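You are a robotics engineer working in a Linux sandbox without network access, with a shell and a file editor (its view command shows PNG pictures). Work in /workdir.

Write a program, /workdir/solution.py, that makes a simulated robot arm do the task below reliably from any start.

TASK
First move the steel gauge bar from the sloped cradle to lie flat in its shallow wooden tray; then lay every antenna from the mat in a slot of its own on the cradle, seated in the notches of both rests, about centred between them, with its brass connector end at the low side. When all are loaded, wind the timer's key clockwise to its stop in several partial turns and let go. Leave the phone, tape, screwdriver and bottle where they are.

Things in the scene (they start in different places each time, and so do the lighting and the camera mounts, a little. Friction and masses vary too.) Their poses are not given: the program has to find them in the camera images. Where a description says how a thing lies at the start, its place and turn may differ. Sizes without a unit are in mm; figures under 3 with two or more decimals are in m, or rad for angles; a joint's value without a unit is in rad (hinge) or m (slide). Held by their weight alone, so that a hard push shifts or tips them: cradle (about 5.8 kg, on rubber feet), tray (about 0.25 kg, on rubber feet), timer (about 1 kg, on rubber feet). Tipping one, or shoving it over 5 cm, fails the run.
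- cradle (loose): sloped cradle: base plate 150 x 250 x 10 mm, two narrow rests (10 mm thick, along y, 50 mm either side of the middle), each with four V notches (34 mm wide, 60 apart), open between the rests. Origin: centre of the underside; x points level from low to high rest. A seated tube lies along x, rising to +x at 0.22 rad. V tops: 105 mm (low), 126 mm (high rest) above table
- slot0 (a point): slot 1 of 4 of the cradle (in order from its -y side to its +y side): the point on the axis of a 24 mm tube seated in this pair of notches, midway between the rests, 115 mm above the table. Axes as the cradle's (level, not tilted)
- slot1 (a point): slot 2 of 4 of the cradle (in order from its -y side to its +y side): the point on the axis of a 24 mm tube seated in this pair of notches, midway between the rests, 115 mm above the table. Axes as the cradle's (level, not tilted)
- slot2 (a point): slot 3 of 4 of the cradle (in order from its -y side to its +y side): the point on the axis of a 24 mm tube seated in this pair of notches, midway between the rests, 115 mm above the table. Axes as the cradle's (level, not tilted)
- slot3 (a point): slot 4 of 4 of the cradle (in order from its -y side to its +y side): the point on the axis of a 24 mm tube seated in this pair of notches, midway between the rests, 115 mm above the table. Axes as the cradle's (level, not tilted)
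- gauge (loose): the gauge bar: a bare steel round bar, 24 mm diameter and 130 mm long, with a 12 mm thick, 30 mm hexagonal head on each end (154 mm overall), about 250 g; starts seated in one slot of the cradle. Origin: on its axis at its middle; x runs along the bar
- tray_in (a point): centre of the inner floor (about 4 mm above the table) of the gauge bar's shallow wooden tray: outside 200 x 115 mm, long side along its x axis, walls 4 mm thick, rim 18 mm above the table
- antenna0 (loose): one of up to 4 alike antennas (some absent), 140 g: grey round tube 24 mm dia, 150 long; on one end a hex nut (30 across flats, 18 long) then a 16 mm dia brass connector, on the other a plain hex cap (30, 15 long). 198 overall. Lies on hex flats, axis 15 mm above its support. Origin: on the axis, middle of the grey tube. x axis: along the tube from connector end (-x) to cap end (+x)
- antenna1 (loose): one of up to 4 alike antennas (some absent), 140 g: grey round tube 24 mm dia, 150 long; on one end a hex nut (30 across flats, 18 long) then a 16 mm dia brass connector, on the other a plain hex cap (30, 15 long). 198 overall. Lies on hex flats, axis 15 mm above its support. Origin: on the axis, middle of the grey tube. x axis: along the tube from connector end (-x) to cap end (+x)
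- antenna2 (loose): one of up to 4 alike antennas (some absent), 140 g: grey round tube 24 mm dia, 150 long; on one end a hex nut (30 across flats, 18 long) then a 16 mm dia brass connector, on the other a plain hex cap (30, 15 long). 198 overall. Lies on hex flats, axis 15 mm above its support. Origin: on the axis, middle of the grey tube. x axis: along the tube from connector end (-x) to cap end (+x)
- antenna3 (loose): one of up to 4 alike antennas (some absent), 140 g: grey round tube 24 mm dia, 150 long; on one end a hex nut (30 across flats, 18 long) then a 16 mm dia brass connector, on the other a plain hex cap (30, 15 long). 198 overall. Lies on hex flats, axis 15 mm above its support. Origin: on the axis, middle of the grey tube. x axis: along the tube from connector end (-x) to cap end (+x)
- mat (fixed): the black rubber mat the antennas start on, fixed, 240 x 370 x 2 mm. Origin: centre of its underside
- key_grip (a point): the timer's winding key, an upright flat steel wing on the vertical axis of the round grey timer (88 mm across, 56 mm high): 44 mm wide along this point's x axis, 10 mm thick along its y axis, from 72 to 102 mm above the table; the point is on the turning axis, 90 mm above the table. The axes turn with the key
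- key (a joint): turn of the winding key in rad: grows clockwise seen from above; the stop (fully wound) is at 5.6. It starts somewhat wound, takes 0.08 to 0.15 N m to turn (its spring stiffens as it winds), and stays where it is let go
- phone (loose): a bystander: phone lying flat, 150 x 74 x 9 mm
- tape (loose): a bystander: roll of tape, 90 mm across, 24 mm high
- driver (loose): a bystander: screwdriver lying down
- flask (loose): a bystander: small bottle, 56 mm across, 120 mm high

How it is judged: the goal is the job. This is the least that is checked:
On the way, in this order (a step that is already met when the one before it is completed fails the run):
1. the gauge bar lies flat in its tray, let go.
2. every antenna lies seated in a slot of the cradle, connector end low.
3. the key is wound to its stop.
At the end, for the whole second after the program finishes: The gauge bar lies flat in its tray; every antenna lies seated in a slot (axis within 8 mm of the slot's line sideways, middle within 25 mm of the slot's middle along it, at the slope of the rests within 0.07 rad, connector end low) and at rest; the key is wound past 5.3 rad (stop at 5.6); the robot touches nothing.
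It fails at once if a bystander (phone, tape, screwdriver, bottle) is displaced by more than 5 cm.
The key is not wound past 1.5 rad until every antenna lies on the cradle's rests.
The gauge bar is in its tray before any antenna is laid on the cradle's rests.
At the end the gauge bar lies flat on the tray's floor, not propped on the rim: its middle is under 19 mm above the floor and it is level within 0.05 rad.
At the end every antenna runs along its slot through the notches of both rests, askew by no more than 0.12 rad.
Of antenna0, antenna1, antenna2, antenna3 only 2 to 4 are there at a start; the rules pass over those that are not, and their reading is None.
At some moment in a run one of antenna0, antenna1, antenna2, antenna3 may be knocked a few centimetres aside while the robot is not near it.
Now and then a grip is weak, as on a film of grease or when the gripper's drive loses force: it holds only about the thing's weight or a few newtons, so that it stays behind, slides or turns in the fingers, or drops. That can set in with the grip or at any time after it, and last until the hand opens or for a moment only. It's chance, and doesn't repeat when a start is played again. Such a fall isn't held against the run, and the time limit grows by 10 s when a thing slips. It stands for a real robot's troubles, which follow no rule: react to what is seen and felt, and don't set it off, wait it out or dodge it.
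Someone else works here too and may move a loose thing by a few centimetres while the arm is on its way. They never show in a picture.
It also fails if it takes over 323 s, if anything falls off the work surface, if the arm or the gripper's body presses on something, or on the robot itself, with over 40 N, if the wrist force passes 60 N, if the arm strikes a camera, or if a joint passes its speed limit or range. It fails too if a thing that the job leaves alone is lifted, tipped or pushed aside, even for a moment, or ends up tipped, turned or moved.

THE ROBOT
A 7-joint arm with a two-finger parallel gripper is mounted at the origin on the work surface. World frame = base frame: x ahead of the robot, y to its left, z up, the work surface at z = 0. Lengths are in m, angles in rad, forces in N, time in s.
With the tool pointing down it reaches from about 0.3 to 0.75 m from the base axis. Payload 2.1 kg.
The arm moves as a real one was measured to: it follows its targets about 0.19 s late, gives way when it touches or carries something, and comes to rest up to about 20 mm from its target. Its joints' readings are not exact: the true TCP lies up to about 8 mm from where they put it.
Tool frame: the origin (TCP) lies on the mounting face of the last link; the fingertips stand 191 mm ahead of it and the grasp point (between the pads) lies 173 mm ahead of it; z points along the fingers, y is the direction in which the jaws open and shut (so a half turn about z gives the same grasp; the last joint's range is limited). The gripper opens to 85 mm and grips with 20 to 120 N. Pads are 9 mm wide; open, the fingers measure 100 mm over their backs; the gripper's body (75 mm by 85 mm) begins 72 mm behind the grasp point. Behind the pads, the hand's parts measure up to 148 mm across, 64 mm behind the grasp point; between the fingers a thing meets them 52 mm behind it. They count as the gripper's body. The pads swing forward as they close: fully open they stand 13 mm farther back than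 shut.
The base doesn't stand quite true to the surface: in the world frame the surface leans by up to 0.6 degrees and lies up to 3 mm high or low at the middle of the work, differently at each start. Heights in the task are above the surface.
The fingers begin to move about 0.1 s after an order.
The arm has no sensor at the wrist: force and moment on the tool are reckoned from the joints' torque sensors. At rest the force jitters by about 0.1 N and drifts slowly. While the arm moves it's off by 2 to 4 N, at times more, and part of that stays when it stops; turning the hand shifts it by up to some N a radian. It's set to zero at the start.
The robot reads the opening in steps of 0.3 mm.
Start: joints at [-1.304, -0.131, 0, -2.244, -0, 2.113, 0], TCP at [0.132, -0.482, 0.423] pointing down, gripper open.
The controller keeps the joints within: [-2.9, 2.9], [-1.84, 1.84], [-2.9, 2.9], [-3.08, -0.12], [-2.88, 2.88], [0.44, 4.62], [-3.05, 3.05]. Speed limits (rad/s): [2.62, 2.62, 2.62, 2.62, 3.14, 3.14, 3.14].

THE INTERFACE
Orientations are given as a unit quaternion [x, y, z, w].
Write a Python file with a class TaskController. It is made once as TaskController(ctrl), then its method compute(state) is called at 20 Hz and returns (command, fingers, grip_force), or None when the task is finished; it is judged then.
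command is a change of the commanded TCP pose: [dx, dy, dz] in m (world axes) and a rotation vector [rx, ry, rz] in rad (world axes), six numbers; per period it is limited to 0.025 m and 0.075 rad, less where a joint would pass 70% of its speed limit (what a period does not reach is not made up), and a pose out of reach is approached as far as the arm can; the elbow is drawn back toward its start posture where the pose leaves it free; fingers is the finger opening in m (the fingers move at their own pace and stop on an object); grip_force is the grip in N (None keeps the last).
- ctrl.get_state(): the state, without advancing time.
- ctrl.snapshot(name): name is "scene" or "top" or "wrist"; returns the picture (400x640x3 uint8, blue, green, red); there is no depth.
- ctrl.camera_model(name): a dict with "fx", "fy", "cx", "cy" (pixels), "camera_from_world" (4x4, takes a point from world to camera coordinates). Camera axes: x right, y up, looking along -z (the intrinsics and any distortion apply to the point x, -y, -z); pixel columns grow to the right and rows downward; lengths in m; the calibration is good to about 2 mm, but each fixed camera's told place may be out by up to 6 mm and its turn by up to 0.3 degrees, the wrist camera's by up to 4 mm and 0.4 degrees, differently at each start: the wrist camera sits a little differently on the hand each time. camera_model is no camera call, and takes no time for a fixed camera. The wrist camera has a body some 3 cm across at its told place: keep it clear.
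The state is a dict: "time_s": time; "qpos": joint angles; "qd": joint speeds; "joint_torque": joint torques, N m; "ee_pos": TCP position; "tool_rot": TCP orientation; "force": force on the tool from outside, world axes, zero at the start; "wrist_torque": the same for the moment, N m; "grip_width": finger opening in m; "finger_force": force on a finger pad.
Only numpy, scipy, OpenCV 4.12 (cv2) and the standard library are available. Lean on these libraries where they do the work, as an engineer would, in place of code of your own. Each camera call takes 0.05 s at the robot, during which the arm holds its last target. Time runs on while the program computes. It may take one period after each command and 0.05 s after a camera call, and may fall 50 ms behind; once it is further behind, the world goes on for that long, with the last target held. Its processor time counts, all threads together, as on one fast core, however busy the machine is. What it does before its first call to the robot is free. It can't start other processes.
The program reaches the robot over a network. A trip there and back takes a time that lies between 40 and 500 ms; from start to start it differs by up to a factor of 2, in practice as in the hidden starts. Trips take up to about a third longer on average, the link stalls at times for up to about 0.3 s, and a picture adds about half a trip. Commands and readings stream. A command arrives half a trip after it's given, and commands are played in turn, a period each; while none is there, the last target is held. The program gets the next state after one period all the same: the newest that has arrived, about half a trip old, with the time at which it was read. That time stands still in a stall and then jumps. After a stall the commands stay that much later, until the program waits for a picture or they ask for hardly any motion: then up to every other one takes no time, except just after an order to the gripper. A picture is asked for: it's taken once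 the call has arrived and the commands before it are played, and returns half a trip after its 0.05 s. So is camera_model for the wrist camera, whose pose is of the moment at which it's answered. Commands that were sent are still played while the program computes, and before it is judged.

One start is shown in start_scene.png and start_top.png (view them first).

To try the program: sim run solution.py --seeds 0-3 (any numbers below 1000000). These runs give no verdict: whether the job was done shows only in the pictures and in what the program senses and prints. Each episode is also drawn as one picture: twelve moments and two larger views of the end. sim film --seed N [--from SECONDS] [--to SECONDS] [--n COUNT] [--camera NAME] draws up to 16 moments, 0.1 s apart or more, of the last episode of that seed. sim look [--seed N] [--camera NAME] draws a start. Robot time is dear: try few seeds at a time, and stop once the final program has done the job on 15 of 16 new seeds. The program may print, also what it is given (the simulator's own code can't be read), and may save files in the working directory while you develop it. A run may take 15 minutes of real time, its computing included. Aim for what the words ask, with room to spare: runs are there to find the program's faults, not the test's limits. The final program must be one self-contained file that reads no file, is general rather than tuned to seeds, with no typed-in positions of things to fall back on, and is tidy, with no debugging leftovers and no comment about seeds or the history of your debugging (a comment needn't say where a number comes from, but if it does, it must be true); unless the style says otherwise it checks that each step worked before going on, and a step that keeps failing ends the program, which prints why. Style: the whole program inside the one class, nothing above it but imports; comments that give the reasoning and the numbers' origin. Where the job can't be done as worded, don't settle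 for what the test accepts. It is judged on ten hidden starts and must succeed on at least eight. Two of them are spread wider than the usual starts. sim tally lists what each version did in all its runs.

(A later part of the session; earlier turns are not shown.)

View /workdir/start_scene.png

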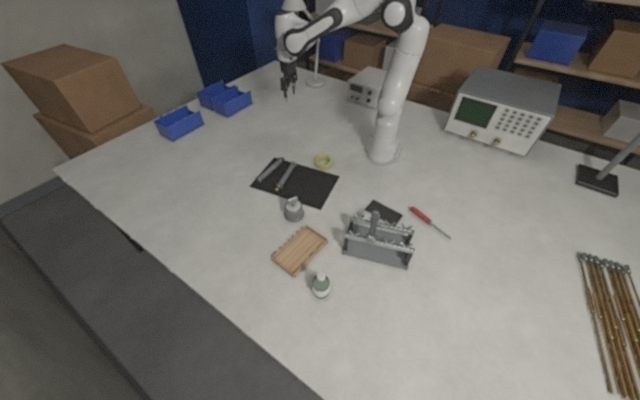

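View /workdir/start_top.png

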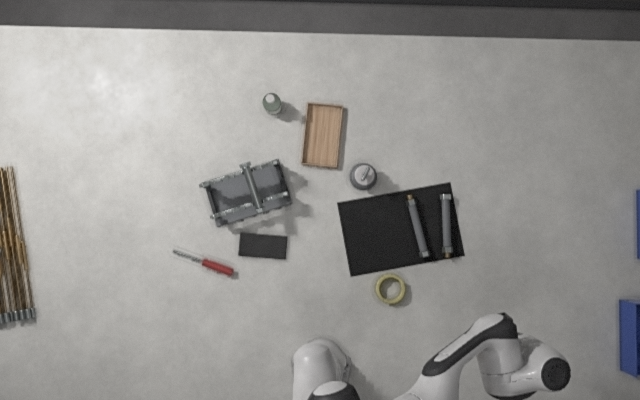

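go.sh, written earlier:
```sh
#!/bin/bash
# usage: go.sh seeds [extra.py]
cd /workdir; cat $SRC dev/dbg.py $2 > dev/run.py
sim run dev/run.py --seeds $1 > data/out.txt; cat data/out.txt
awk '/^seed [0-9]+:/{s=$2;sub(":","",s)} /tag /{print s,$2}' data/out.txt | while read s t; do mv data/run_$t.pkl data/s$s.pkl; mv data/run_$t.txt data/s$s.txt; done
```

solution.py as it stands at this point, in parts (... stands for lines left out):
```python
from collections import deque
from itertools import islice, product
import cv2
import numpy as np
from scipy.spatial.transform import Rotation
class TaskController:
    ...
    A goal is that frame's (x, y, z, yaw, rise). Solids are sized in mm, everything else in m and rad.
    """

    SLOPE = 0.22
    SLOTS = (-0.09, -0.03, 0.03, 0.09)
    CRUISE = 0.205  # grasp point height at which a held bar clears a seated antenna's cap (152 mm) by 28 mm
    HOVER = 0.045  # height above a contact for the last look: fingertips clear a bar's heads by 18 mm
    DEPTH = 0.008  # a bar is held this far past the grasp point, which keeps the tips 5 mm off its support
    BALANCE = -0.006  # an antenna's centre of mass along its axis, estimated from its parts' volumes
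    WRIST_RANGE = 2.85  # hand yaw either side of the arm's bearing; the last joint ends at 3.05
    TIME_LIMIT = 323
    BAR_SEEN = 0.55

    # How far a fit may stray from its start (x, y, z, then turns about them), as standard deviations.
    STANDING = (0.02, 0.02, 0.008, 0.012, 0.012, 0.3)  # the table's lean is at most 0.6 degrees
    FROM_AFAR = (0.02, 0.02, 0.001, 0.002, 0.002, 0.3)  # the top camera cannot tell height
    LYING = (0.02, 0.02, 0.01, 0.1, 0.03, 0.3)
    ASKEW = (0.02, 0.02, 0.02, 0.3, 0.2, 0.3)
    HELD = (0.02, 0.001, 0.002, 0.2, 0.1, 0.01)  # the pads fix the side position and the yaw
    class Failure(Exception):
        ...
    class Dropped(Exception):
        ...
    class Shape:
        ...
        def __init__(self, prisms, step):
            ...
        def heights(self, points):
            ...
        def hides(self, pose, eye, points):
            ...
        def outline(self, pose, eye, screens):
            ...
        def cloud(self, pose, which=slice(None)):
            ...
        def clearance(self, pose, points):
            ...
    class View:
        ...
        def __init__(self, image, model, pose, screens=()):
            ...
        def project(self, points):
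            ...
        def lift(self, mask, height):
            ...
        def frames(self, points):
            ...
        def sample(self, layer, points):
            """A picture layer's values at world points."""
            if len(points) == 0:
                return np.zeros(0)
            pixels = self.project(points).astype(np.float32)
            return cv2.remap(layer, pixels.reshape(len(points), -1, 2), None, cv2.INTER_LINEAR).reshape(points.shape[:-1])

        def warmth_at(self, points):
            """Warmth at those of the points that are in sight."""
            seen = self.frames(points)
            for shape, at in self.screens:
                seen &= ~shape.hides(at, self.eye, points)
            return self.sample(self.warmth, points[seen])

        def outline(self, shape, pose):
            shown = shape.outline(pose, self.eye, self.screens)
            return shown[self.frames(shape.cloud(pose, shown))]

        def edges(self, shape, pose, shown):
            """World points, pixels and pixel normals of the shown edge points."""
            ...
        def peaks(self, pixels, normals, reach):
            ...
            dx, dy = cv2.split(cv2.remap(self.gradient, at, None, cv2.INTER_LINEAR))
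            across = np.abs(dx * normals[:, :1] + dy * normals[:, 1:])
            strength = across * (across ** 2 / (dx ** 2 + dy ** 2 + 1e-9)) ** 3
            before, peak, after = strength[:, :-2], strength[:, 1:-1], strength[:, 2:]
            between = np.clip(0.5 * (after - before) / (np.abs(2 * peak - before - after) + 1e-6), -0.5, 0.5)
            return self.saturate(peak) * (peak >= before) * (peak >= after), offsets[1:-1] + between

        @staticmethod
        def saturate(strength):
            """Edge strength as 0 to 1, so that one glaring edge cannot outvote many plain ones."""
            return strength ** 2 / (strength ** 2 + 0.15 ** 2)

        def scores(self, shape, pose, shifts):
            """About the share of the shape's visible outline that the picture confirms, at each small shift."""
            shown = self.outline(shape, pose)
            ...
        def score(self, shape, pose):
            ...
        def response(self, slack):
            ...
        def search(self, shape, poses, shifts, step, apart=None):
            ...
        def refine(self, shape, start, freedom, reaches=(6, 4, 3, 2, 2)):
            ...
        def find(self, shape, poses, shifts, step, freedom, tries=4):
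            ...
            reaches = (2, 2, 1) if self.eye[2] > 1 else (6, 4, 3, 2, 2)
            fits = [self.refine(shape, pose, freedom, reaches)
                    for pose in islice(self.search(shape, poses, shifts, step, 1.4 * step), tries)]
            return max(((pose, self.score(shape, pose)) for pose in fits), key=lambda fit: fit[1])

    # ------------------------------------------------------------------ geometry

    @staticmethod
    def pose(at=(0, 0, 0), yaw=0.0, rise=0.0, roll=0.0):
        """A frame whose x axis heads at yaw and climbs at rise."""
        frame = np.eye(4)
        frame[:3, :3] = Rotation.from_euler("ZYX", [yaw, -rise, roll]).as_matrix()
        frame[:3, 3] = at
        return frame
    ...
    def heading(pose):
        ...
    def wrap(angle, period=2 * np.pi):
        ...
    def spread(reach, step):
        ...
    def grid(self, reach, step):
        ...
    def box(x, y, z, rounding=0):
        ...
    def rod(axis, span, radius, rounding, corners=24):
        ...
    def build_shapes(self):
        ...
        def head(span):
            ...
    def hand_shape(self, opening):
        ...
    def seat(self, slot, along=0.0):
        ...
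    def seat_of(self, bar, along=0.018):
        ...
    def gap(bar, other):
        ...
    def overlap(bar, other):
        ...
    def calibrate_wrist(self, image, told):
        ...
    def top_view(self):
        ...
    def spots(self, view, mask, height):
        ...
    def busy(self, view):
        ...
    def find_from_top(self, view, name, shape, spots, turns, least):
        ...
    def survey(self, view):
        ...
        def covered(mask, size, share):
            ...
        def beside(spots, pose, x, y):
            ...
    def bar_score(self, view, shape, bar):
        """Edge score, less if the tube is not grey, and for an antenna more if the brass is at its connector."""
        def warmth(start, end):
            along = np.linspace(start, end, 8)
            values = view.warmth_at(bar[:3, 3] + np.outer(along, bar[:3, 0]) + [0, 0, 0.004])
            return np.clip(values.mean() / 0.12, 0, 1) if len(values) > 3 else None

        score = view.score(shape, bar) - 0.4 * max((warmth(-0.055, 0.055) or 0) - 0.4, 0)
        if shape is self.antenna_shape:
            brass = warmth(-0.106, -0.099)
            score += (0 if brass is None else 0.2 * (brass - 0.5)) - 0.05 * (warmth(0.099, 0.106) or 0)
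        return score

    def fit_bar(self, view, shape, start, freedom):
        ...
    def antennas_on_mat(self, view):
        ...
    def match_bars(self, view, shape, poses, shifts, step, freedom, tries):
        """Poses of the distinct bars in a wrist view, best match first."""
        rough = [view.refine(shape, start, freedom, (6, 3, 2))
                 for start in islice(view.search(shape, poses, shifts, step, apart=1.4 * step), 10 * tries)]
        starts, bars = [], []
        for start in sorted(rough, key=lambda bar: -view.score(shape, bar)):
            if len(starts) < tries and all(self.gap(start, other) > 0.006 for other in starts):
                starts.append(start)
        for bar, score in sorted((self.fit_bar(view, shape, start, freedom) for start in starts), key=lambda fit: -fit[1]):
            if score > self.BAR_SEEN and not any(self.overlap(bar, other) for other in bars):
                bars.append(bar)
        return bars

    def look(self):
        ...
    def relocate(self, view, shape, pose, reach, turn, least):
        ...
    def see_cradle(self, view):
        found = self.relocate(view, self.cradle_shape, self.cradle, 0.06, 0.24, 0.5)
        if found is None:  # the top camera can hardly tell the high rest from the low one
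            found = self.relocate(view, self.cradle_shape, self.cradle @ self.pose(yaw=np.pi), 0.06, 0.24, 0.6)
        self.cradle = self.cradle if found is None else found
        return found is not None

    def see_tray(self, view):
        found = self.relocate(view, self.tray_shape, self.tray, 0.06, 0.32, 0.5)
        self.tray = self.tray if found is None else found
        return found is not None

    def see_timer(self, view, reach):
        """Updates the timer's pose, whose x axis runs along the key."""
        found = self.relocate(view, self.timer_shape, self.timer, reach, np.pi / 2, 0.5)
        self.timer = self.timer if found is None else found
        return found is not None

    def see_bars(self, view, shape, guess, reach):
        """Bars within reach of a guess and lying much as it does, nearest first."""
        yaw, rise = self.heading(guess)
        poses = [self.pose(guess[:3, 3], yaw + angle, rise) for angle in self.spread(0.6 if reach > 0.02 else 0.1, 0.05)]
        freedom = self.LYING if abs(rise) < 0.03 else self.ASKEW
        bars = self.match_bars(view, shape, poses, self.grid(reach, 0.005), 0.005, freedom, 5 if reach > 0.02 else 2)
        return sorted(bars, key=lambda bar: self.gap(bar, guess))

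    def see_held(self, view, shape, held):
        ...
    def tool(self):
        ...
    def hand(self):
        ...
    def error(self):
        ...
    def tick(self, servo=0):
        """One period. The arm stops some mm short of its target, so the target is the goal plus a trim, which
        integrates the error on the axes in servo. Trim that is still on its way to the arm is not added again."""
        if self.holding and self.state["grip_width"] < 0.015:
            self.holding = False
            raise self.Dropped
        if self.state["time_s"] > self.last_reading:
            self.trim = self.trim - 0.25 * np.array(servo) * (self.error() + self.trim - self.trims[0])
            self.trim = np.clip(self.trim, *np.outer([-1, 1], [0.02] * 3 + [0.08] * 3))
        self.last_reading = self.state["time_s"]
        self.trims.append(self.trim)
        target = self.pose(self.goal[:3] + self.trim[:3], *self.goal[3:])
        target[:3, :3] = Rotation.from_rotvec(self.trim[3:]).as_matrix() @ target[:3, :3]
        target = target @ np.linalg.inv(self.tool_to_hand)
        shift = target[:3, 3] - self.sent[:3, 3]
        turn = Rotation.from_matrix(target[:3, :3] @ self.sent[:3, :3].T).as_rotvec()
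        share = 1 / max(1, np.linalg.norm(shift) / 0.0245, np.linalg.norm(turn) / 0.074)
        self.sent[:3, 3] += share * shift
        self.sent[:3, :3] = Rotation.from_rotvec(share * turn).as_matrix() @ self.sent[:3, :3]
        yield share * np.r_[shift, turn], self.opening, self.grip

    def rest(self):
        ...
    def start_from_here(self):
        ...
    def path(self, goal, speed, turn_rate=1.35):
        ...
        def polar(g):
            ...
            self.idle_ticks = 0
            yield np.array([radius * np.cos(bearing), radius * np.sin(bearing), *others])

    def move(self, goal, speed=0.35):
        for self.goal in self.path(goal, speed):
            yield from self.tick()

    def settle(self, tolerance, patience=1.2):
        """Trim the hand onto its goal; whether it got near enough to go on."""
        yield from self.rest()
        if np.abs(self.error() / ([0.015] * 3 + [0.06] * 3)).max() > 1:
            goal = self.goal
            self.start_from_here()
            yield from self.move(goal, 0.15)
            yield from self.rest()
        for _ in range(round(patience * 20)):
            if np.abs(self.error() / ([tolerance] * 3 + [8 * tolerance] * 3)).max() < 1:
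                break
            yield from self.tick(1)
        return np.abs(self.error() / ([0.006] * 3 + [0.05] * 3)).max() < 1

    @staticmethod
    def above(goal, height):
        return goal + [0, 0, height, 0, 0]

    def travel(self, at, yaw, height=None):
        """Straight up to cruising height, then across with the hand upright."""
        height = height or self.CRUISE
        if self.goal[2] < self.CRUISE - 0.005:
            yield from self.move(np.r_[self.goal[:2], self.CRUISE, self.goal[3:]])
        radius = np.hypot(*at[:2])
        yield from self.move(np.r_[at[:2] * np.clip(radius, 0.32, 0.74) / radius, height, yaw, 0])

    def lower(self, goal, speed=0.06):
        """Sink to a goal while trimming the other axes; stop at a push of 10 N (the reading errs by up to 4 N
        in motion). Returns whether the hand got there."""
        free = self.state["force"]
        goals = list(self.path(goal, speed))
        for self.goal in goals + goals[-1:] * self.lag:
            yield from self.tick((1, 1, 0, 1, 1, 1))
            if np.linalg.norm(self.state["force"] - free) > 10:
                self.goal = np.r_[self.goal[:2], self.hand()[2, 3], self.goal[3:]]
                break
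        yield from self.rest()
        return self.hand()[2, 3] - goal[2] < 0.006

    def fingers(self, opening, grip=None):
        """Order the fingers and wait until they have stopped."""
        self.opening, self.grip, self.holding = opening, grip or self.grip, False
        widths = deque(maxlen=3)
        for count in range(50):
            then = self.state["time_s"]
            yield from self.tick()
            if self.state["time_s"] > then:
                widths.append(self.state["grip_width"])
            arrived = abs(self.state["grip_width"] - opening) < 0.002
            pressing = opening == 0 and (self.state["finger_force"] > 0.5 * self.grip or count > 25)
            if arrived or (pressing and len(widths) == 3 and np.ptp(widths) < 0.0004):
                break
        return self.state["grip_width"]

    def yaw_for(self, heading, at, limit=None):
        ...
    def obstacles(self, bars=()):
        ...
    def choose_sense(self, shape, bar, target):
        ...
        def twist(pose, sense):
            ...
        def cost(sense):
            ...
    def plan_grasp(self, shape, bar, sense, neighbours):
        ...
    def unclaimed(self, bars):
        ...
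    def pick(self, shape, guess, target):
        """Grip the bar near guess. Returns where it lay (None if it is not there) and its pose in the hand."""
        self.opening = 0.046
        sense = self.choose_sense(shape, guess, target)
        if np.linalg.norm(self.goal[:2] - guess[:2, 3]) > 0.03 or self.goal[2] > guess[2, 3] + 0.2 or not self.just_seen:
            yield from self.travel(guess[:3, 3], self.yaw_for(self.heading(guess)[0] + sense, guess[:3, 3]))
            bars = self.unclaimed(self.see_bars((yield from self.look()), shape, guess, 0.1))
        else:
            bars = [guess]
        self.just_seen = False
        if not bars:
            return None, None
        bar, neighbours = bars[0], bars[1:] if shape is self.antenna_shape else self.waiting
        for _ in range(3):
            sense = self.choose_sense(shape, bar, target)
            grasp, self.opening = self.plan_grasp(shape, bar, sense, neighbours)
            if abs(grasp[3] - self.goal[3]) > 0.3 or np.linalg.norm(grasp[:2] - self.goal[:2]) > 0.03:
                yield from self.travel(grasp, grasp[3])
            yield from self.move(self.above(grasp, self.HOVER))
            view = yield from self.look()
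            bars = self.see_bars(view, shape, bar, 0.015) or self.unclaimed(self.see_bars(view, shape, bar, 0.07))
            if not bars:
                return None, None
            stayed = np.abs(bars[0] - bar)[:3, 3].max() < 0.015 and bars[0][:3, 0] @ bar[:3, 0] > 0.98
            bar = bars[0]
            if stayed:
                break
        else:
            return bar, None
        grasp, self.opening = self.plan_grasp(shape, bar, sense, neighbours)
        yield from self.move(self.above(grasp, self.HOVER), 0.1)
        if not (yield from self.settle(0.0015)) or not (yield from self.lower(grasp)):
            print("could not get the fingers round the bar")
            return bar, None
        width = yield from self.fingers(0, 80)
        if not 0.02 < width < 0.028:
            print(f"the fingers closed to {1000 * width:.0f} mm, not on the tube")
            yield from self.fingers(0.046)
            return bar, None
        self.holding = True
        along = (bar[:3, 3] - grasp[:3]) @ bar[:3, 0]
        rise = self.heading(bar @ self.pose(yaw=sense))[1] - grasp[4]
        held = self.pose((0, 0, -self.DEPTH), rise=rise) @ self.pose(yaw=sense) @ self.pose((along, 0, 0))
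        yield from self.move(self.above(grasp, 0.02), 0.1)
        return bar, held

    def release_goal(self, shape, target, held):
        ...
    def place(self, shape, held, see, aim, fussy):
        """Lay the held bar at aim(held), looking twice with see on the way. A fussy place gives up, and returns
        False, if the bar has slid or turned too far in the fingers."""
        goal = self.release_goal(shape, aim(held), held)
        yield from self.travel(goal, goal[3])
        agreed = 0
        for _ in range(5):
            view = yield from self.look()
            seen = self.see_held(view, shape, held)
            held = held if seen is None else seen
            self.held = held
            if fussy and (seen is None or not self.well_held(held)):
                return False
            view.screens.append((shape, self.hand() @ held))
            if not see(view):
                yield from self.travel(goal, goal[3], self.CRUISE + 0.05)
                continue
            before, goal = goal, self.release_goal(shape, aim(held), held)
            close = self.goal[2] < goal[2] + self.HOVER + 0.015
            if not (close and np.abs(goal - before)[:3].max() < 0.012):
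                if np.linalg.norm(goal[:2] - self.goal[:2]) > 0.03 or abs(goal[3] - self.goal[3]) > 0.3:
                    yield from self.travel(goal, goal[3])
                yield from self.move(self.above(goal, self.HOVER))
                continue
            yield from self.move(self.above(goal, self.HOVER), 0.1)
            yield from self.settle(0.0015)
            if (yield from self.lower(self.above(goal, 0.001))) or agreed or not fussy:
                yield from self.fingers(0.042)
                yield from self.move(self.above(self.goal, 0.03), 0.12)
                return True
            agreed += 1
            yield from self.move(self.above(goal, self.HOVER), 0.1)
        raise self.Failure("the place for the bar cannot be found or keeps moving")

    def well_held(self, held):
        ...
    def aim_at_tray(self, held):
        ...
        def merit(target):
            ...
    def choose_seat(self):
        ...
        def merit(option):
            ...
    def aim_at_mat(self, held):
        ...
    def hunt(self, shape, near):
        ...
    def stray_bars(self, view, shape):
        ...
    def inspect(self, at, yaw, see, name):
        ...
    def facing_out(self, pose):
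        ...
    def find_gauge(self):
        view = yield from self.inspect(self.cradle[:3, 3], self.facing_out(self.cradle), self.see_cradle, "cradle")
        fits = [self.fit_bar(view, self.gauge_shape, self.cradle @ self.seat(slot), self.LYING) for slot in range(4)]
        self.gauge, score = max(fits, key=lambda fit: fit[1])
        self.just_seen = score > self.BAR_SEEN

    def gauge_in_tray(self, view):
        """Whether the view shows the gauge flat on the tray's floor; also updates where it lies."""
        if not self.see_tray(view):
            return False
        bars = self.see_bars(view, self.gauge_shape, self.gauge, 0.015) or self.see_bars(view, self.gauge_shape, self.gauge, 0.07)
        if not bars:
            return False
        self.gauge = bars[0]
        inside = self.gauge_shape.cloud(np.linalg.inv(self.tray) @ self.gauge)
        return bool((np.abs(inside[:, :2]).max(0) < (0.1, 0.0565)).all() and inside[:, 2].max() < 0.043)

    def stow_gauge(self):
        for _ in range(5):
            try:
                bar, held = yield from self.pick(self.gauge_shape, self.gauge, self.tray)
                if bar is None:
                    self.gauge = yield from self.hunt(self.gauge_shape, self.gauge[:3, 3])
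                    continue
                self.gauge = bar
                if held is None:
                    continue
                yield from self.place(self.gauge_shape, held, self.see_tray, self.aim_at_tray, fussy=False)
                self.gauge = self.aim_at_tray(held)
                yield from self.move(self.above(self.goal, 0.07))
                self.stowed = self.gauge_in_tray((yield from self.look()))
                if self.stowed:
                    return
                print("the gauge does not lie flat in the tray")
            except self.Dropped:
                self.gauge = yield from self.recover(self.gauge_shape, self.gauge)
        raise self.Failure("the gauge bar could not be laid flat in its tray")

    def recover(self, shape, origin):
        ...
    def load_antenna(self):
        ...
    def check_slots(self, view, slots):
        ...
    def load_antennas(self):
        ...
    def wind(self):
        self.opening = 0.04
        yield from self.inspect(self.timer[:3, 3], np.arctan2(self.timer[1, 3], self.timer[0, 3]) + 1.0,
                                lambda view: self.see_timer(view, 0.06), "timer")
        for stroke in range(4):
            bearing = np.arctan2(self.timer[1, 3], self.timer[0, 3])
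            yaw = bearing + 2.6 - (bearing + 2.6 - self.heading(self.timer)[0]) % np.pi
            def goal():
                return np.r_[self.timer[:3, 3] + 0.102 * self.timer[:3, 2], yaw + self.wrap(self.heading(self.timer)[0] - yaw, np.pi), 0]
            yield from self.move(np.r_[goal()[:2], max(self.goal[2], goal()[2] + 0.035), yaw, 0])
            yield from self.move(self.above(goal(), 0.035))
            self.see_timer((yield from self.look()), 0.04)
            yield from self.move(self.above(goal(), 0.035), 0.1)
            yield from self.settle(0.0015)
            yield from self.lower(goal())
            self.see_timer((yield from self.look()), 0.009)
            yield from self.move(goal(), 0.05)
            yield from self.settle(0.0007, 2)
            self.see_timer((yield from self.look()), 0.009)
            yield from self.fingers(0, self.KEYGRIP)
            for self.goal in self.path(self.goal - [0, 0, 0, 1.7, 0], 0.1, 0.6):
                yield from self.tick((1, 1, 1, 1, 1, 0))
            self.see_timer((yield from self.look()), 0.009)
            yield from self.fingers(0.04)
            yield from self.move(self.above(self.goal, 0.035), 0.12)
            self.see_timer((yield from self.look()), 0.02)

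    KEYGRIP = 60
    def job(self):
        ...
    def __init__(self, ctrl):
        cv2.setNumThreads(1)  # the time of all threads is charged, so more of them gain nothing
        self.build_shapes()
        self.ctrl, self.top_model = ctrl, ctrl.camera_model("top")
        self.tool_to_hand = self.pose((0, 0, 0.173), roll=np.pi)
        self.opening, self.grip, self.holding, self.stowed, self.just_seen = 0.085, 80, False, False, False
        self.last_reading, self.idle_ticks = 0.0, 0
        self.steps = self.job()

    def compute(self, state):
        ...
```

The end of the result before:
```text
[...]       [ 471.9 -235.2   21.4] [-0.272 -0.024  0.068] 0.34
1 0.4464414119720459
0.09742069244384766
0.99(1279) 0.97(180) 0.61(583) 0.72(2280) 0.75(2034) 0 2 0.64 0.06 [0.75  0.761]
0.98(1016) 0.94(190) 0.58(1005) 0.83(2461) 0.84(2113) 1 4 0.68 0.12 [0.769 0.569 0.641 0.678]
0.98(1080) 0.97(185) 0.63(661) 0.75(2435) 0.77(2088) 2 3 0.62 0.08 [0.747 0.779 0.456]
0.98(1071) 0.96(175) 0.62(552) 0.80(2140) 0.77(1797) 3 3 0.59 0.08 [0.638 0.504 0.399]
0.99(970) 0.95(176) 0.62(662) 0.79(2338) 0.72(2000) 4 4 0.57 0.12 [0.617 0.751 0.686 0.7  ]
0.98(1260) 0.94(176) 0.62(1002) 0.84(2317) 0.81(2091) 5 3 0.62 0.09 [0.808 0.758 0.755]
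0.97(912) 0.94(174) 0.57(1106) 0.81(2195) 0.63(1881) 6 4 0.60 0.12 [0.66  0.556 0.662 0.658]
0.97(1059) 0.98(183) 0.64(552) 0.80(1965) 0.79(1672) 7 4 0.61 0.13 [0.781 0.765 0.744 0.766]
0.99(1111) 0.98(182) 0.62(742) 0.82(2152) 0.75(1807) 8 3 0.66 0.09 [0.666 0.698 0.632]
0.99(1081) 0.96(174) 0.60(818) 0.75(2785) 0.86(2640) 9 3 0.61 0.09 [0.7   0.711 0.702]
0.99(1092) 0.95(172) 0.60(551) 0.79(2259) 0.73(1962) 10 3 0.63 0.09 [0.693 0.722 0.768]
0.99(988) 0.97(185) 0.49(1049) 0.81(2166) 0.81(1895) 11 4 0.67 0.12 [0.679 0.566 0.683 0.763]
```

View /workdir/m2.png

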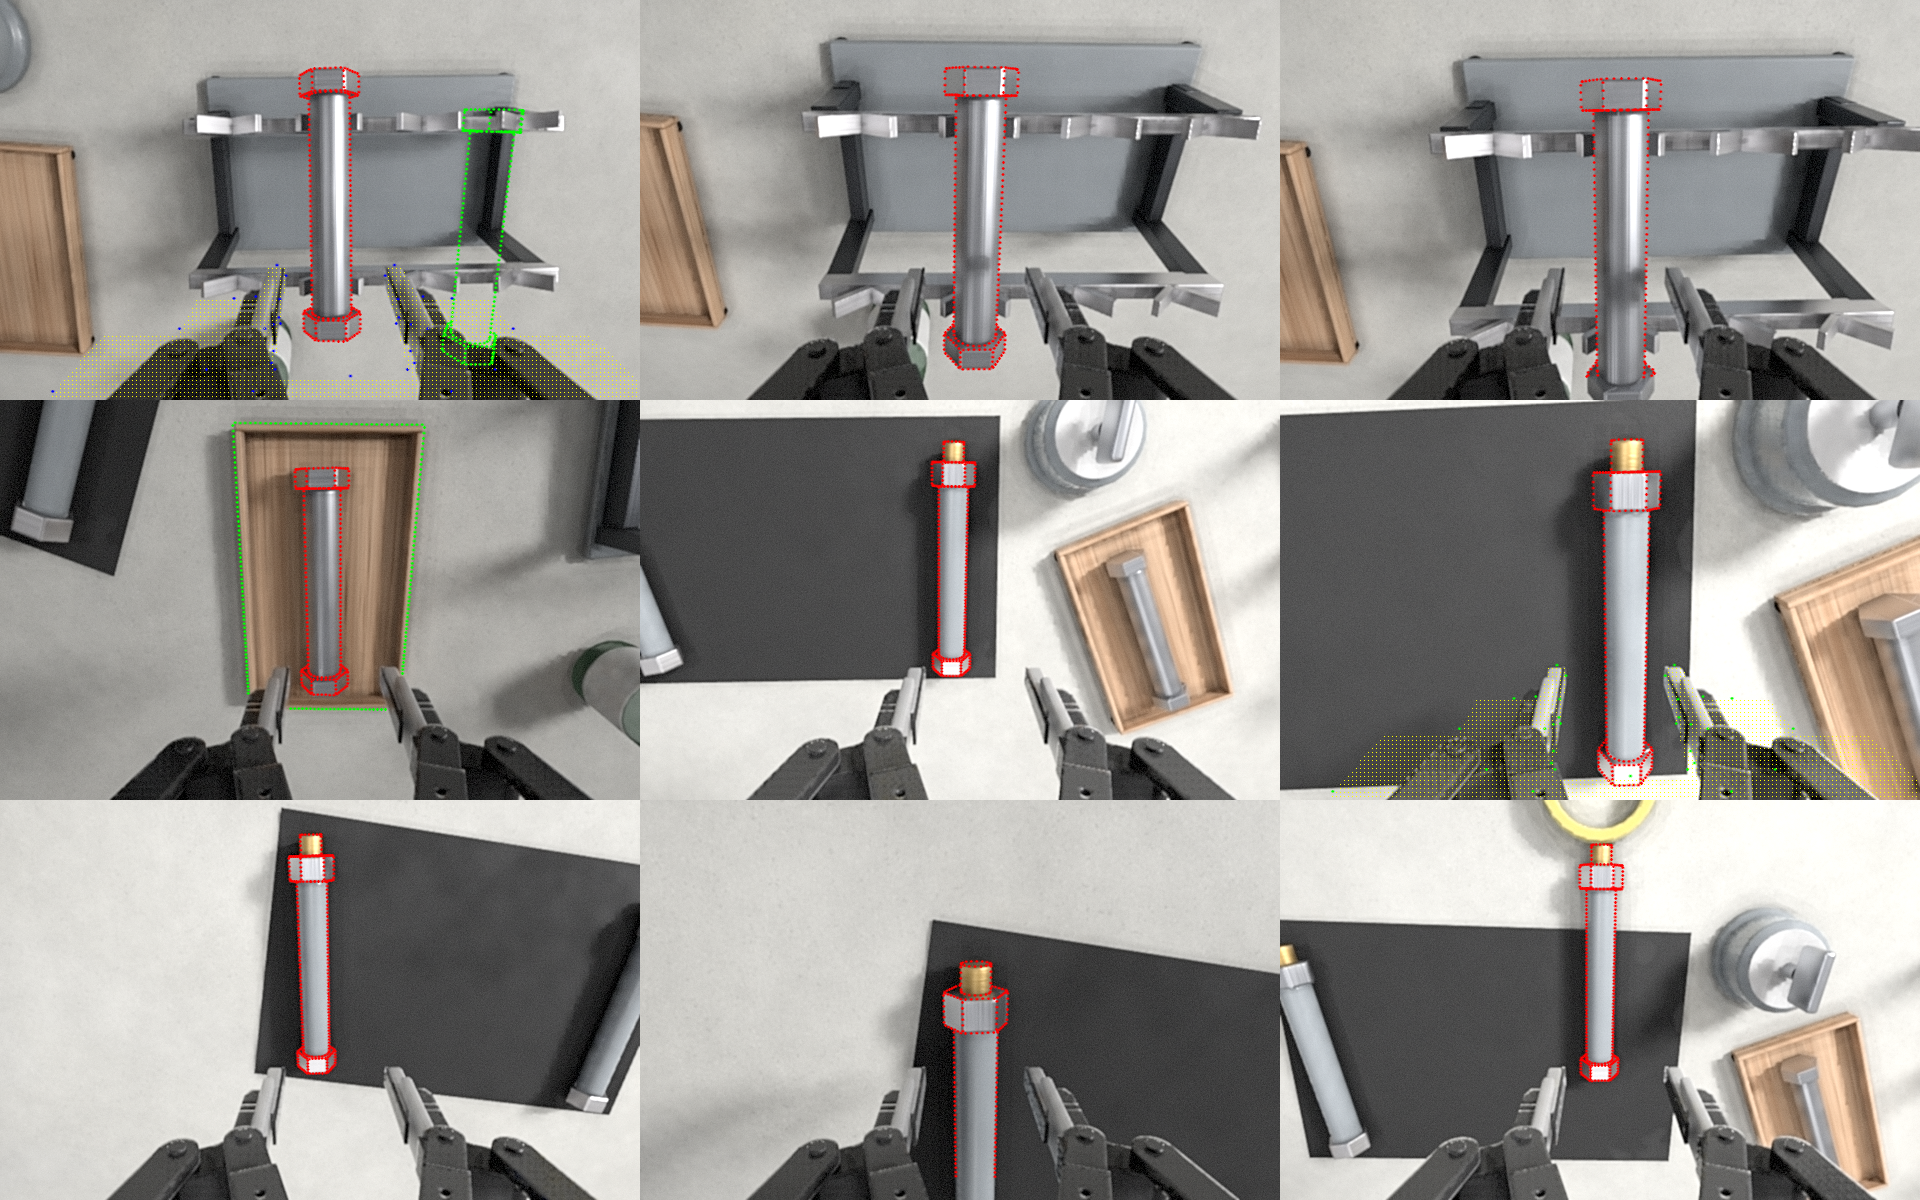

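```bash
cd /workdir; python3 - <<'E'
s=open('solution.py').read()
def rep(a,b,n=1):
    global s
    assert s.count(a)>=1,a
    s=s.replace(a,b)
def cut(a,b,new):
    global s
    i=s.index(a);j=s.index(b,i);s=s[:i]+new+s[j:]
rep("DEPTH = 0.008  # a bar is held this far past the grasp point, which keeps the tips 5 mm off its support","DEPTH = 0.006  # a bar is held this far past the grasp point, which keeps the tips 3 mm off its support")
rep("BAR_SEEN = 0.55","BAR_SEEN = 0.48")
cut("        score = view.score(shape, bar) - 0.4","        if shape is self.antenna_shape:\n            brass",'''        score = view.score(shape, bar) - 0.4 * max((warmth(-0.055, 0.055) or 0) - 0.5, 0)
        # A tube is smooth along its length: an edge running right across it belongs to something else.
        middle = bar[:3, 3] + np.outer(self.spread(0.05, 0.001), bar[:3, 0])
        middle = middle[view.shows(middle)]
        if len(middle) > 20:
            along = np.diff(view.project(middle[[0, -1]]), axis=0)[0]
            lines = middle[:, None] + np.outer(self.spread(0.006, 0.003), np.cross([0, 0, 1], bar[:3, 0]))
            steps = np.abs(view.sample(view.gradient, lines) @ along) / np.linalg.norm(along)
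            score -= 0.2 * view.saturate(np.median(steps, 1).max() / 2)
''')
rep("cv2.INTER_LINEAR).reshape(points.shape[:-1])","cv2.INTER_LINEAR).reshape(\n                points.shape[:-1] + layer.shape[2:])")
cut("        def warmth_at","        def outline(self, shape",'''        def shows(self, points):
            """Which of the points are in the picture and not behind a screen."""
            seen = self.frames(points)
            for shape, at in self.screens:
                seen &= ~shape.hides(at, self.eye, points)
            return seen

''')
rep('''            values = view.warmth_at(bar[:3, 3] + np.outer(along, bar[:3, 0]) + [0, 0, 0.004])
''','''            points = bar[:3, 3] + np.outer(along, bar[:3, 0]) + [0, 0, 0.004]
            values = view.sample(view.warmth, points[view.shows(points)])
''')
rep('''        for bar, score in sorted((self.fit_bar(view, shape, start, freedom) for start in starts), key=lambda fit: -fit[1]):
            if score > self.BAR_SEEN and not any(''','''        fits = sorted((self.fit_bar(view, shape, start, freedom) for start in starts), key=lambda fit: -fit[1])
        for bar, score in fits:
            if score > max(self.BAR_SEEN, fits[0][1] - 0.3) and not any(''')
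rep("self.cradle, 0.06, 0.24, 0.5)","self.cradle, 0.072, 0.28, 0.42)")
rep("yaw=np.pi), 0.06, 0.24, 0.6)","yaw=np.pi), 0.072, 0.28, 0.52)")
rep("self.tray, 0.06, 0.32, 0.5)","self.tray, 0.1, 0.48, 0.5)")
rep("np.pi / 2, 0.5)","np.pi / 2, 0.42)")
rep('''        freedom = self.LYING if abs(rise) < 0.03 else self.ASKEW
        bars = self.match_bars(view, shape, poses, self.grid(reach, 0.005), 0.005, freedom,''','''        bars = self.match_bars(view, shape, poses, self.grid(reach, 0.005), 0.005, self.LYING,''')
rep("self.state[\"grip_width\"] < 0.015","self.state[\"grip_width\"] < 0.011")
rep("self.trim - 0.25 * np.array","self.trim - 0.22 * np.array")
cut("    def travel(self","    def fingers(",'''    def travel(self, at, yaw, height=None):
        """Straight up to cruising height, then across with the hand upright."""
        if self.goal[2] < self.CRUISE - 0.005:
            yield from self.move(np.r_[self.goal[:2], self.CRUISE, self.goal[3:]])
        # The trim made up for friction in one posture and direction; it would only be wrong in the next.
        self.trim = np.zeros(6)
        radius = np.hypot(*at[:2])
        yield from self.move(np.r_[at[:2] * np.clip(radius, 0.32, 0.74) / radius, height or self.CRUISE, yaw, 0])

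    def lower(self, goal, tolerance=0.002):
        """Sink to a goal from just above it, trimming sideways on the way and in height at the end. Stops at a
        push of 11 N (the reading errs by up to 4 N in motion). Returns whether the hand got there."""
        yield from self.move(np.r_[goal[:2], self.goal[2] - 0.006, goal[3:]], 0.1)
        if not (yield from self.settle(0.005)):
            return False
        free, goals = self.state["force"], list(self.path(goal, 0.055))
        for count, self.goal in enumerate(goals + goals[-1:] * (self.lag + 24)):
            arrived = count >= len(goals) + self.lag
            if arrived and self.within(tolerance):
                break
            yield from self.tick((1, 1, arrived, 1, 1, 1))
            if np.linalg.norm(self.state["force"] - free) > 11:
                self.goal = np.r_[self.goal[:2], self.hand()[2, 3] - self.trim[2], self.goal[3:]]
                break
        yield from self.rest()
        return self.hand()[2, 3] - goal[2] < 0.006

''')
cut("    def settle(self","    @staticmethod\n    def above",'''    def within(self, tolerance):
        return (np.abs(self.error()) < [tolerance] * 3 + [0.01 + 4 * tolerance] * 3).all()

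    def settle(self, tolerance, patience=1.5):
        """Trim the hand onto its goal; whether it got near enough to go on."""
        yield from self.rest()
        if not self.within(0.018):
            goal = self.goal
            self.start_from_here()
            yield from self.move(goal, 0.15)
            yield from self.rest()
        for _ in range(round(patience * 20)):
            if self.within(tolerance):
                break
            yield from self.tick(1)
        return self.within(0.008)

''')
cut("        if np.linalg.norm(self.goal[:2] - guess[:2, 3]) > 0.03 or","        if not bars:\n            return None, None\n        bar, neigh",'''        yield from self.travel(guess[:3, 3], self.yaw_for(self.heading(guess)[0] + sense, guess[:3, 3]))
        bars = self.unclaimed(self.see_bars((yield from self.look()), shape, guess, 0.12))
''')
rep('''        yield from self.move(self.above(grasp, self.HOVER), 0.1)
        if not (yield from self.settle(0.0015)) or not (yield from self.lower(grasp)):''','''        if not (yield from self.lower(grasp)):''')
rep("0.02 < width < 0.028","0.017 < width < 0.027")
rep('''            yield from self.move(self.above(goal, self.HOVER), 0.1)
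            yield from self.settle(0.0015)
            if (yield from self.lower(self.above(goal, 0.001)))''','''            if (yield from self.lower(goal))''')
rep('''        self.gauge, score = max(fits, key=lambda fit: fit[1])
        self.just_seen = score > self.BAR_SEEN
''','''        self.gauge = max(fits, key=lambda fit: fit[1])[0]
''')
rep(", self.just_seen = 0.085, 80, False, False, False"," = 0.085, 80, False, False")
cut("        bars = self.see_bars(view, self.gauge_shape, self.gauge, 0.015)","    def stow_gauge",'''        # The steel mirrors the wood at its flanks, which blurs its edges, but its top shows as a grey strip.
        cells = np.array(list(product(self.spread(0.102, 0.002), self.spread(0.06, 0.002), [0.028])))
        points = cells @ self.tray[:3, :3].T + self.tray[:3, 3]
        grey = (view.sample(view.warmth, points) < 0.05) & view.shows(points)
        grey = cv2.morphologyEx(grey.reshape(103, 61).astype(np.uint8), cv2.MORPH_OPEN, np.ones((3, 3)))
        count, labels = cv2.connectedComponents(grey)
        for label in range(1, count):
            strip = cells[labels.ravel() == label, :2]
            axis = np.linalg.svd(strip - strip.mean(0), full_matrices=False)[2][0]
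            along, across = strip @ axis, strip @ [-axis[1], axis[0]]
            if 0.135 < np.ptp(along) < 0.18 and np.ptp(across) < 0.04:
                self.gauge = self.tray @ self.pose((*strip.mean(0), 0.019), np.arctan2(axis[1], axis[0]))
                # Wholly between the walls, it has nothing to be propped on.
                return bool((np.abs(strip).max(0) < (0.101, 0.052)).all())
        return False

''')
rep("yield from self.move(self.above(self.goal, 0.07))","yield from self.move(self.above(self.goal, 0.1))")
rep('''            yield from self.move(self.above(goal(), 0.035), 0.1)
            yield from self.settle(0.0015)
''','')
rep("self.see_timer(view, 0.06)","self.see_timer(view, 0.1)")
open('solution.py','w').write(s)
E
time dev/go.sh 0; grep -v '  fit' data/s0.txt
```

```text
seed 0: ran (141.77 s, 9.94 s of it while the program computed)
  peaks (forces smoothed over 0.04 s; joint_speed as a share of its limit): {'wrist_N': 7.64, 'joint_speed': 0.43}; upsets: ['antenna0 knocked at 46.4 s']
  printed:
    the antenna in slot 4 is not seated
    tag 98478e84 cpu 14.3
seed 0 drawn, picture: /workdir/pics/film_16_0.png
1 run
   0.6 calib [-2.464 -1.253 -1.452] lag 8
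   5.8 LOOK 0 goal [0.635 0.226 0.205 0.01  0.   ] err [  3.1  -1.2  -4.3  -5.7 -21.1  -4.4]
   5.8    cradle_shape [635.5 218.9   5.6] [ 0.012 -0.002 -0.021] score 0.65  cpu 0.29
   7.2 LOOK 1 goal [0.634 0.192 0.205 0.016 0.   ] err [ 11.7   2.   -5.3  -5.5 -13.7 -10.2]
   8.9 LOOK 2 goal [0.631 0.192 0.174 0.021 0.24 ] err [ 6.   1.2 -4.4 -4.3 12.8 12.6]
   9.7 settle True 0.4s [ 4.2  0.8 -3.3 -6.3 13.2 16.2]
  11.8 lower True err [-1.7 -1.3 -0.5 -4.3 -2.6  1.4] dF [ 0.512  0.23  -0.673]
  12.4 fingers (0, 80) 19.3 0.6s F 81
  15.4 LOOK 3 goal [ 0.71  -0.08   0.205 -0.096  0.   ] err [  0.1  -0.4  -7.2 -15.  -11.5  -4. ]
  15.4    held [ 0.2 -0.2 -6.3] [-0.006  0.015 -0.102] was [-0.  0. -6.] [0. 0. 0.]
  15.4    tray_shape [704.9 -92.   10.5] [-0.073  0.002  0.002] score 0.97  cpu 0.14
  16.9 LOOK 4 goal [ 0.705 -0.092  0.081 -0.073  0.012] err [ -1.1   1.  -10.6  -6.3  14.9 -13.7]
  16.9    held [ 1.  -0.1 -7.8] [-0.009 -0.05  -0.15 ] was [ 0.2 -0.2 -6.3] [-0.006  0.015 -0.102]
  16.9    tray_shape [705.8 -86.1   6.9] [-0.064 -0.003 -0.001] score 0.99  cpu 0.13
  18.3 settle True 0.9s [-1.6  1.7 -4.1 -3.4 -7.4 -9.1]
  19.7 lower True err [ 0.4 -0.2  2.4  0.2  4.7 -0.2] dF [-0.089  1.397  3.038]
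  20.1 fingers (0.042,) 41.8 0.4s F 0
  21.7 LOOK 5 goal [ 0.705 -0.086  0.164 -0.064 -0.047] err [ 13.   -1.1   4.1  -0.4 -30.3   2.2]
  21.7    tray_shape [704.5 -92.    7.4] [-0.073  0.013 -0.004] score 0.98  cpu 0.16
  24.1 LOOK 6 goal [ 0.581 -0.216  0.205 -0.471  0.   ] err [ 3.3 -3.1 -2.8 -6.7 17.6 20.7]
  25.9 LOOK 7 goal [ 0.568 -0.227  0.078 -0.481 -0.031] err [ -2.2  -1.2  -6.1 -12.5  18.1   6.9]
  26.8 settle True 0.4s [ 0.9 -0.6  0.5 -7.2 14.3  6.3]
  28.2 lower True err [-2.1  0.2 -0.7 -2.5  3.1  2.2] dF [-0.055  0.525 -1.282]
  28.9 fingers (0, 80) 19.0 0.7s F 80
  31.1 LOOK 8 goal [ 0.57  -0.222  0.205 -0.47   0.   ] err [ 3.6  0.1 -2.5  6.4 -5.5  8.3]
  31.1    held [ 7.7 -0.5 -9. ] [-0.003 -0.012 -0.07 ] was [ 6.  0. -6.] [0. 0. 0.]
  34.1 LOOK 9 goal [0.625 0.312 0.205 0.017 0.   ] err [  1.9  -2.   -5.8  -2.9 -18.1   6.8]
  34.1    held [  8.   -0.2 -11.6] [-0.    -0.013 -0.062] was [ 7.7 -0.5 -9. ] [-0.003 -0.012 -0.07 ]
  34.1    cradle_shape [638.2 216.    7.7] [ 0.018 -0.006 -0.017] score 0.75  cpu 0.28
  35.9 LOOK 10 goal [0.626 0.308 0.176 0.021 0.214] err [ 5.2  1.4 -7.4 -9.2 14.1 11.6]
  35.9    held [  7.9   0.1 -10.9] [ 0.002 -0.011 -0.053] was [  8.   -0.2 -11.6] [-0.    -0.013 -0.062]
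  35.9    cradle_shape [636.2 220.5   8.6] [ 0.014 -0.004 -0.022] score 0.67  cpu 0.29
  36.8 settle True 0.4s [  2.8  -0.   -5.  -13.4  13.2  17. ]
  39.3 lower True err [-2.2  3.1  1.4  7.3 -3.8 -5.6] dF [-0.299  5.292  3.48 ]
  39.7 fingers (0.042,) 41.8 0.4s F 0
  41.8 LOOK 11 goal [0.624 0.313 0.205 0.019 0.   ] err [  3.3  -2.2  -3.  -15.2 -28.4  -9.2]
  41.8    cradle_shape [637.1 217.5   9.7] [ 0.016 -0.003 -0.019] score 0.71  cpu 0.29
  41.8    seat 3 [0.3 1.8 1.9] [-0.    -0.021  0.03 ]
  46.0 LOOK 12 goal [ 0.446 -0.47   0.205 -0.314  0.   ] err [ 4.3 -2.4 -4.3  9.7 11.1 -3.2]
  47.8 LOOK 13 goal [ 0.431 -0.479  0.079 -0.292 -0.052] err [  0.5   3.2  -6.4   8.3   6.6 -11. ]
  48.5 settle True 0.4s [  3.2   0.3  -1.8   7.8   9.5 -16.1]
  50.4 lower True err [-1.7  1.8 -0.4  0.3 -0.7  4.1] dF [1.496 0.826 0.562]
  51.0 fingers (0, 80) 18.4 0.6s F 80
  53.3 LOOK 14 goal [ 0.436 -0.476  0.205 -0.281  0.   ] err [ 3.2 -2.  -4.   0.6  2.2 11.4]
  53.3    held [ 7.2 -0.7 -9. ] [-0.008 -0.006 -0.033] was [ 6.  0. -6.] [0. 0. 0.]
  56.9 LOOK 15 goal [0.627 0.25  0.205 0.02  0.   ] err [  1.6  -2.1  -5.4  -4.1 -18.4   8.4]
  56.9    held [  7.5  -0.3 -12.8] [-0.006 -0.013 -0.057] was [ 7.2 -0.7 -9. ] [-0.008 -0.006 -0.033]
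  56.9    cradle_shape [636.5 217.2   6.8] [ 0.019 -0.003 -0.009] score 0.70  cpu 0.30
  58.7 LOOK 16 goal [0.626 0.248 0.177 0.021 0.211] err [ 5.2  1.2 -6.9 -7.2 15.1 12.4]
  58.7    held [  7.4  -0.3 -13.5] [-0.006 -0.008 -0.061] was [  7.5  -0.3 -12.8] [-0.006 -0.013 -0.057]
  58.7    cradle_shape [635.7 220.    5.4] [ 0.02  -0.004 -0.016] score 0.66  cpu 0.31
  60.2 settle True 1.0s [ 5.   0.2 -4.6 -8.5  3.7  8.4]
  62.7 lower True err [-1.4  4.   4.4  6.2 -5.4 -2.3] dF [-4.863  2.496  6.878]
  63.1 fingers (0.042,) 41.5 0.4s F 0
  65.1 LOOK 17 goal [0.624 0.252 0.205 0.024 0.   ] err [  3.   -2.1  -3.2 -16.1 -27.2  -9.2]
  65.1    cradle_shape [636.2 217.3   6.5] [ 0.018 -0.001 -0.013] score 0.72  cpu 0.30
  65.1    seat 2 [ 3.4  2.7 -0.3] [-0.    -0.002  0.053]
  66.5 LOOK 18 goal [0.636 0.217 0.205 0.018 0.   ] err [  4.4  -3.6  -3.1 -12.5 -24.3  -9.6]
  66.5    cradle_shape [634.5 217.8   5.1] [ 0.02  -0.    -0.004] score 0.70  cpu 0.33
  66.5    seat None None
  66.5    seat 2 [4.5 3.  2.7] [ 0.001 -0.015 -0.018]
  68.5 LOOK 19 goal [0.612 0.311 0.205 0.011 0.   ] err [  1.    0.7  -2.4   3.9 -19.   15.5]
  70.4 LOOK 20 goal [0.607 0.311 0.169 0.02  0.245] err [ 5.6  2.6 -4.3 -3.2 12.7  8.8]
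  71.2 settle True 0.4s [ 3.3  0.9 -1.2 -6.   9.3 10.6]
  72.5 lower True err [-1.6 -0.8 -1.3 -0.1  3.2  0.2] dF [ 0.271 -0.317  0.159]
  73.0 fingers (0, 80) 19.6 0.6s F 79
  75.2 LOOK 21 goal [0.605 0.315 0.205 0.024 0.   ] err [  2.6  -2.1  -6.  -15.6 -25.3  -7.7]
  75.2    held [ 7.  -0.2 -8.8] [-0.001 -0.011 -0.102] was [ 6.  0. -6.] [0. 0. 0.]
  76.3 LOOK 22 goal [0.624 0.308 0.205 0.021 0.   ] err [  2.1  -2.8  -5.4 -15.3 -24.5  -9.1]
  76.3    held [ 7.   0.1 -4.9] [ 0.001  0.001 -0.165] was [ 7.  -0.2 -8.8] [-0.001 -0.011 -0.102]
  76.3    cradle_shape [637.7 215.8   6.9] [ 0.017 -0.005 -0.017] score 0.74  cpu 0.32
  78.2 LOOK 23 goal [0.628 0.307 0.169 0.021 0.226] err [ 4.8  2.7 -7.7 -2.9 16.2 10.9]
  78.2    held [ 7.   0.1 -3.9] [ 0.001 -0.001 -0.166] was [ 7.   0.1 -4.9] [ 0.001  0.001 -0.165]
  78.2    cradle_shape [635.2 221.8   9. ] [ 0.015 -0.003 -0.019] score 0.67  cpu 0.31
  79.2 settle True 0.5s [ 1.5  1.2 -4.5 -3.8 17.3 13.4]
  81.7 lower True err [-1.4  2.8  1.8  4.2 -4.4  3.6] dF [-3.301  2.677  5.029]
  82.1 fingers (0.042,) 41.8 0.4s F 0
  84.2 LOOK 24 goal [0.626 0.314 0.205 0.019 0.   ] err [  3.2  -1.9  -3.  -14.7 -28.1  -8.2]
  84.2    cradle_shape [636.7 217.7   9.8] [ 0.017 -0.003 -0.023] score 0.69  cpu 0.32
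  84.2    seat 3 [-0.3  1.2  1.5] [-0.001 -0.013  0.037]
  86.0 LOOK 25 goal [0.637 0.218 0.205 0.017 0.   ] err [  7.7  -1.8  -3.8 -20.    1.5  -7.1]
  86.0    cradle_shape [634.5 217.6   5.8] [ 0.013 -0.001 -0.015] score 0.70  cpu 0.33
  86.0    seat 2 [4.5 1.2 2.4] [ 0.004 -0.014 -0.138]
  86.0    seat 3 [-0.6  0.7  1. ] [-0.   -0.   -0.06]
  88.7 LOOK 26 goal [ 0.531 -0.077  0.205  0.856  0.   ] err [  2.9   0.6  -2.3  -2.5  21.7 -10.9]
  88.7    timer_shape [526.3 -85.6   1.1] [-0.595 -0.014 -0.02 ] score 0.75  cpu 0.20
  91.5 LOOK 27 goal [ 0.526 -0.083  0.138 -0.595  0.   ] err [-1.6 -1.3 -5.2 -5.7 16.8 20.7]
  91.5    timer_shape [525.5 -83.4   1.6] [-0.576  0.001 -0.018] score 0.70  cpu 0.10
  92.2 settle True 0.4s [-0.6 -0.2  1.  -5.3 13.3  6.2]
  93.3 lower True err [-0.6 -0.9 -0.2 -5.3  4.7  3. ] dF [ 1.339  0.103 -1.641]
  93.6 LOOK 28 goal [ 0.527 -0.082  0.104 -0.576  0.   ] err [ 0.  -0.6 -0.  -3.   2.5  0.4]
  93.6    timer_shape [526.  -81.6   2.3] [-0.574  0.002 -0.015] score 0.69  cpu 0.10
  94.6 settle True 0.7s [-0.1 -0.4 -0.7 -1.8  2.   0.8]
  94.9 LOOK 29 goal [ 0.527 -0.08   0.104 -0.574  0.   ] err [ 0.2 -0.4 -0.6 -1.   1.1 -0. ]
  94.9    timer_shape [525.8 -81.8   2.5] [-0.572  0.002 -0.017] score 0.70  cpu 0.10
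  95.5 fingers (0, 60) 7.2 0.7s F 60
  99.2 LOOK 30 goal [ 0.527 -0.08   0.104 -2.274  0.   ] err [ 0.5  1.2 -0.2  1.  -0.1 18.5]
  99.2    timer_shape [527.6 -78.8   2.3] [-2.253  0.003  0.001] score 0.66  cpu 0.10
  99.7 fingers (0.04,) 38.0 0.5s F 0
 100.9 LOOK 31 goal [ 0.527 -0.08   0.139 -2.274  0.   ] err [  2.7   0.8  -1.3   5.4 -20.5   9.1]
 100.9    timer_shape [526.8 -80.    1.7] [-2.249 -0.004  0.004] score 0.72  cpu 0.09
 104.5 LOOK 32 goal [ 0.527 -0.079  0.139  0.893  0.   ] err [  3.6   4.2  -0.7  20.5 -22.3 -25.8]
 104.5    timer_shape [529.8 -79.    1. ] [-2.261 -0.013  0.01 ] score 0.73  cpu 0.11
 105.2 settle True 0.5s [ -0.5   2.9   2.6  21.4 -17.5 -12.8]
 106.5 lower True err [-1.7  0.5  1.1  4.3  4.1  8.4] dF [-1.506 -0.213  1.79 ]
 106.8 LOOK 33 goal [ 0.53  -0.077  0.103  0.881  0.   ] err [-0.9  0.3  1.4  1.7  1.3  5. ]
 106.8    timer_shape [529.9 -77.7   1.6] [-2.255 -0.015  0.008] score 0.71  cpu 0.09
 108.7 settle True 1.7s [-0.5 -0.2  0.6 -1.1 -0.2  1.5]
 109.0 LOOK 34 goal [ 0.53  -0.076  0.104  0.887  0.   ] err [-0.4 -0.3  0.1 -1.4  0.1  1.5]
 109.0    timer_shape [529.7 -77.8   1.6] [-2.253 -0.015  0.008] score 0.72  cpu 0.10
 109.7 fingers (0, 60) 7.2 0.7s F 61
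 113.3 LOOK 35 goal [ 0.53  -0.076  0.104 -0.813  0.   ] err [ 1.4 -2.5  0.3 -4.9 -5.6 17. ]
 113.3    timer_shape [530.5 -79.5   2.7] [-0.796  0.001 -0.011] score 0.65  cpu 0.13
 113.9 fingers (0.04,) 38.9 0.6s F 0
 115.0 LOOK 36 goal [ 0.53  -0.076  0.139 -0.813  0.   ] err [  8.    1.   -6.    3.8 -15.6   7.7]
 115.0    timer_shape [530.2 -80.9   2.5] [-0.774 -0.    -0.013] score 0.70  cpu 0.09
 118.7 LOOK 37 goal [ 0.531 -0.08   0.139  2.368  0.   ] err [  3.5   6.2  -8.   24.9  -4.3 -29.8]
 118.7    timer_shape [530.2 -78.8   1.7] [-0.81  -0.018 -0.002] score 0.70  cpu 0.10
 119.8 settle True 0.8s [ 4.8  3.1 -2.8 21.  -2.4  0.7]
 121.3 lower True err [-1.5  0.2 -0.2  0.2  4.2 -0.1] dF [-1.211 -1.675  1.456]
 121.6 LOOK 38 goal [ 0.529 -0.077  0.104  2.332  0.   ] err [-0.9 -0.  -0.  -0.9  2.  -0.1]
 121.6    timer_shape [530.6 -77.5   2.1] [-0.761 -0.018  0.   ] score 0.67  cpu 0.10
 122.7 settle True 0.9s [ -0.6  -0.1  -0.3  -6.    1.7 -10.6]
 123.0 LOOK 39 goal [ 0.529 -0.076  0.104  2.38   0.   ] err [-0.6 -1.  -0.3 -6.3  1.4 -3.4]
 123.0    timer_shape [530.6 -77.6   2.2] [-0.795 -0.019  0.001] score 0.68  cpu 0.10
 123.7 fingers (0, 60) 7.2 0.7s F 61
 127.4 LOOK 40 goal [ 0.529 -0.076  0.104  0.68   0.   ] err [ 1.2  0.1  0.  -1.3 -4.8 40.1]
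 127.4    timer_shape [530.3 -77.8   1.9] [-2.43  -0.014  0.009] score 0.67  cpu 0.09
 127.9 fingers (0.04,) 38.9 0.6s F 0
 129.1 LOOK 41 goal [ 0.529 -0.076  0.139  0.68   0.   ] err [  7.3   0.8  -2.9   1.8 -29.2  31.2]
 129.1    timer_shape [530.3 -78.7   1.2] [-2.438 -0.01   0.009] score 0.70  cpu 0.11
 130.1 LOOK 42 goal [ 0.53  -0.077  0.138  0.704  0.   ] err [  6.1   2.6  -2.    3.6 -29.3   8.4]
 130.1    timer_shape [530.3 -79.1   1.5] [-2.435 -0.012  0.011] score 0.70  cpu 0.11
 130.9 settle True 0.5s [  5.    3.    0.6   5.  -23.3   5.6]
 132.3 lower True err [-0.1  0.   1.3  3.   7.   6.1] dF [-0.359 -0.407  2.125]
 132.6 LOOK 43 goal [ 0.53  -0.077  0.103  0.707  0.   ] err [ 0.4 -0.1  1.5  2.6  5.3  6.5]
 132.6    timer_shape [530.3 -77.6   1.6] [-2.434 -0.011  0.007] score 0.68  cpu 0.11
 133.8 settle True 1.0s [ 0.5 -0.5  0.6  1.7  1.3  8.8]
 134.2 LOOK 44 goal [ 0.531 -0.076  0.104  0.707  0.   ] err [ 0.1 -0.2  0.   1.   1.1  6. ]
 134.2    timer_shape [530.1 -77.7   1.7] [-2.435 -0.014  0.009] score 0.69  cpu 0.09
 134.8 fingers (0, 60) 7.2 0.7s F 61
 138.5 LOOK 45 goal [ 0.531 -0.076  0.104 -0.993  0.   ] err [ 0.7 -2.3  0.2 -7.5 -3.7 21.6]
 138.5    timer_shape [529.9 -79.3   2.8] [-0.978  0.003 -0.013] score 0.66  cpu 0.10
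 139.0 fingers (0.04,) 38.9 0.5s F 0
 140.2 LOOK 46 goal [ 0.531 -0.076  0.139 -0.993  0.   ] err [  0.6   1.7  -5.6   2.  -11.8  12. ]
 140.2    timer_shape [529.6 -80.7   2.7] [-0.961 -0.001 -0.016] score 0.71  cpu 0.10

real	4m2.128s
user	0m0.037s
sys	0m0.017s
```

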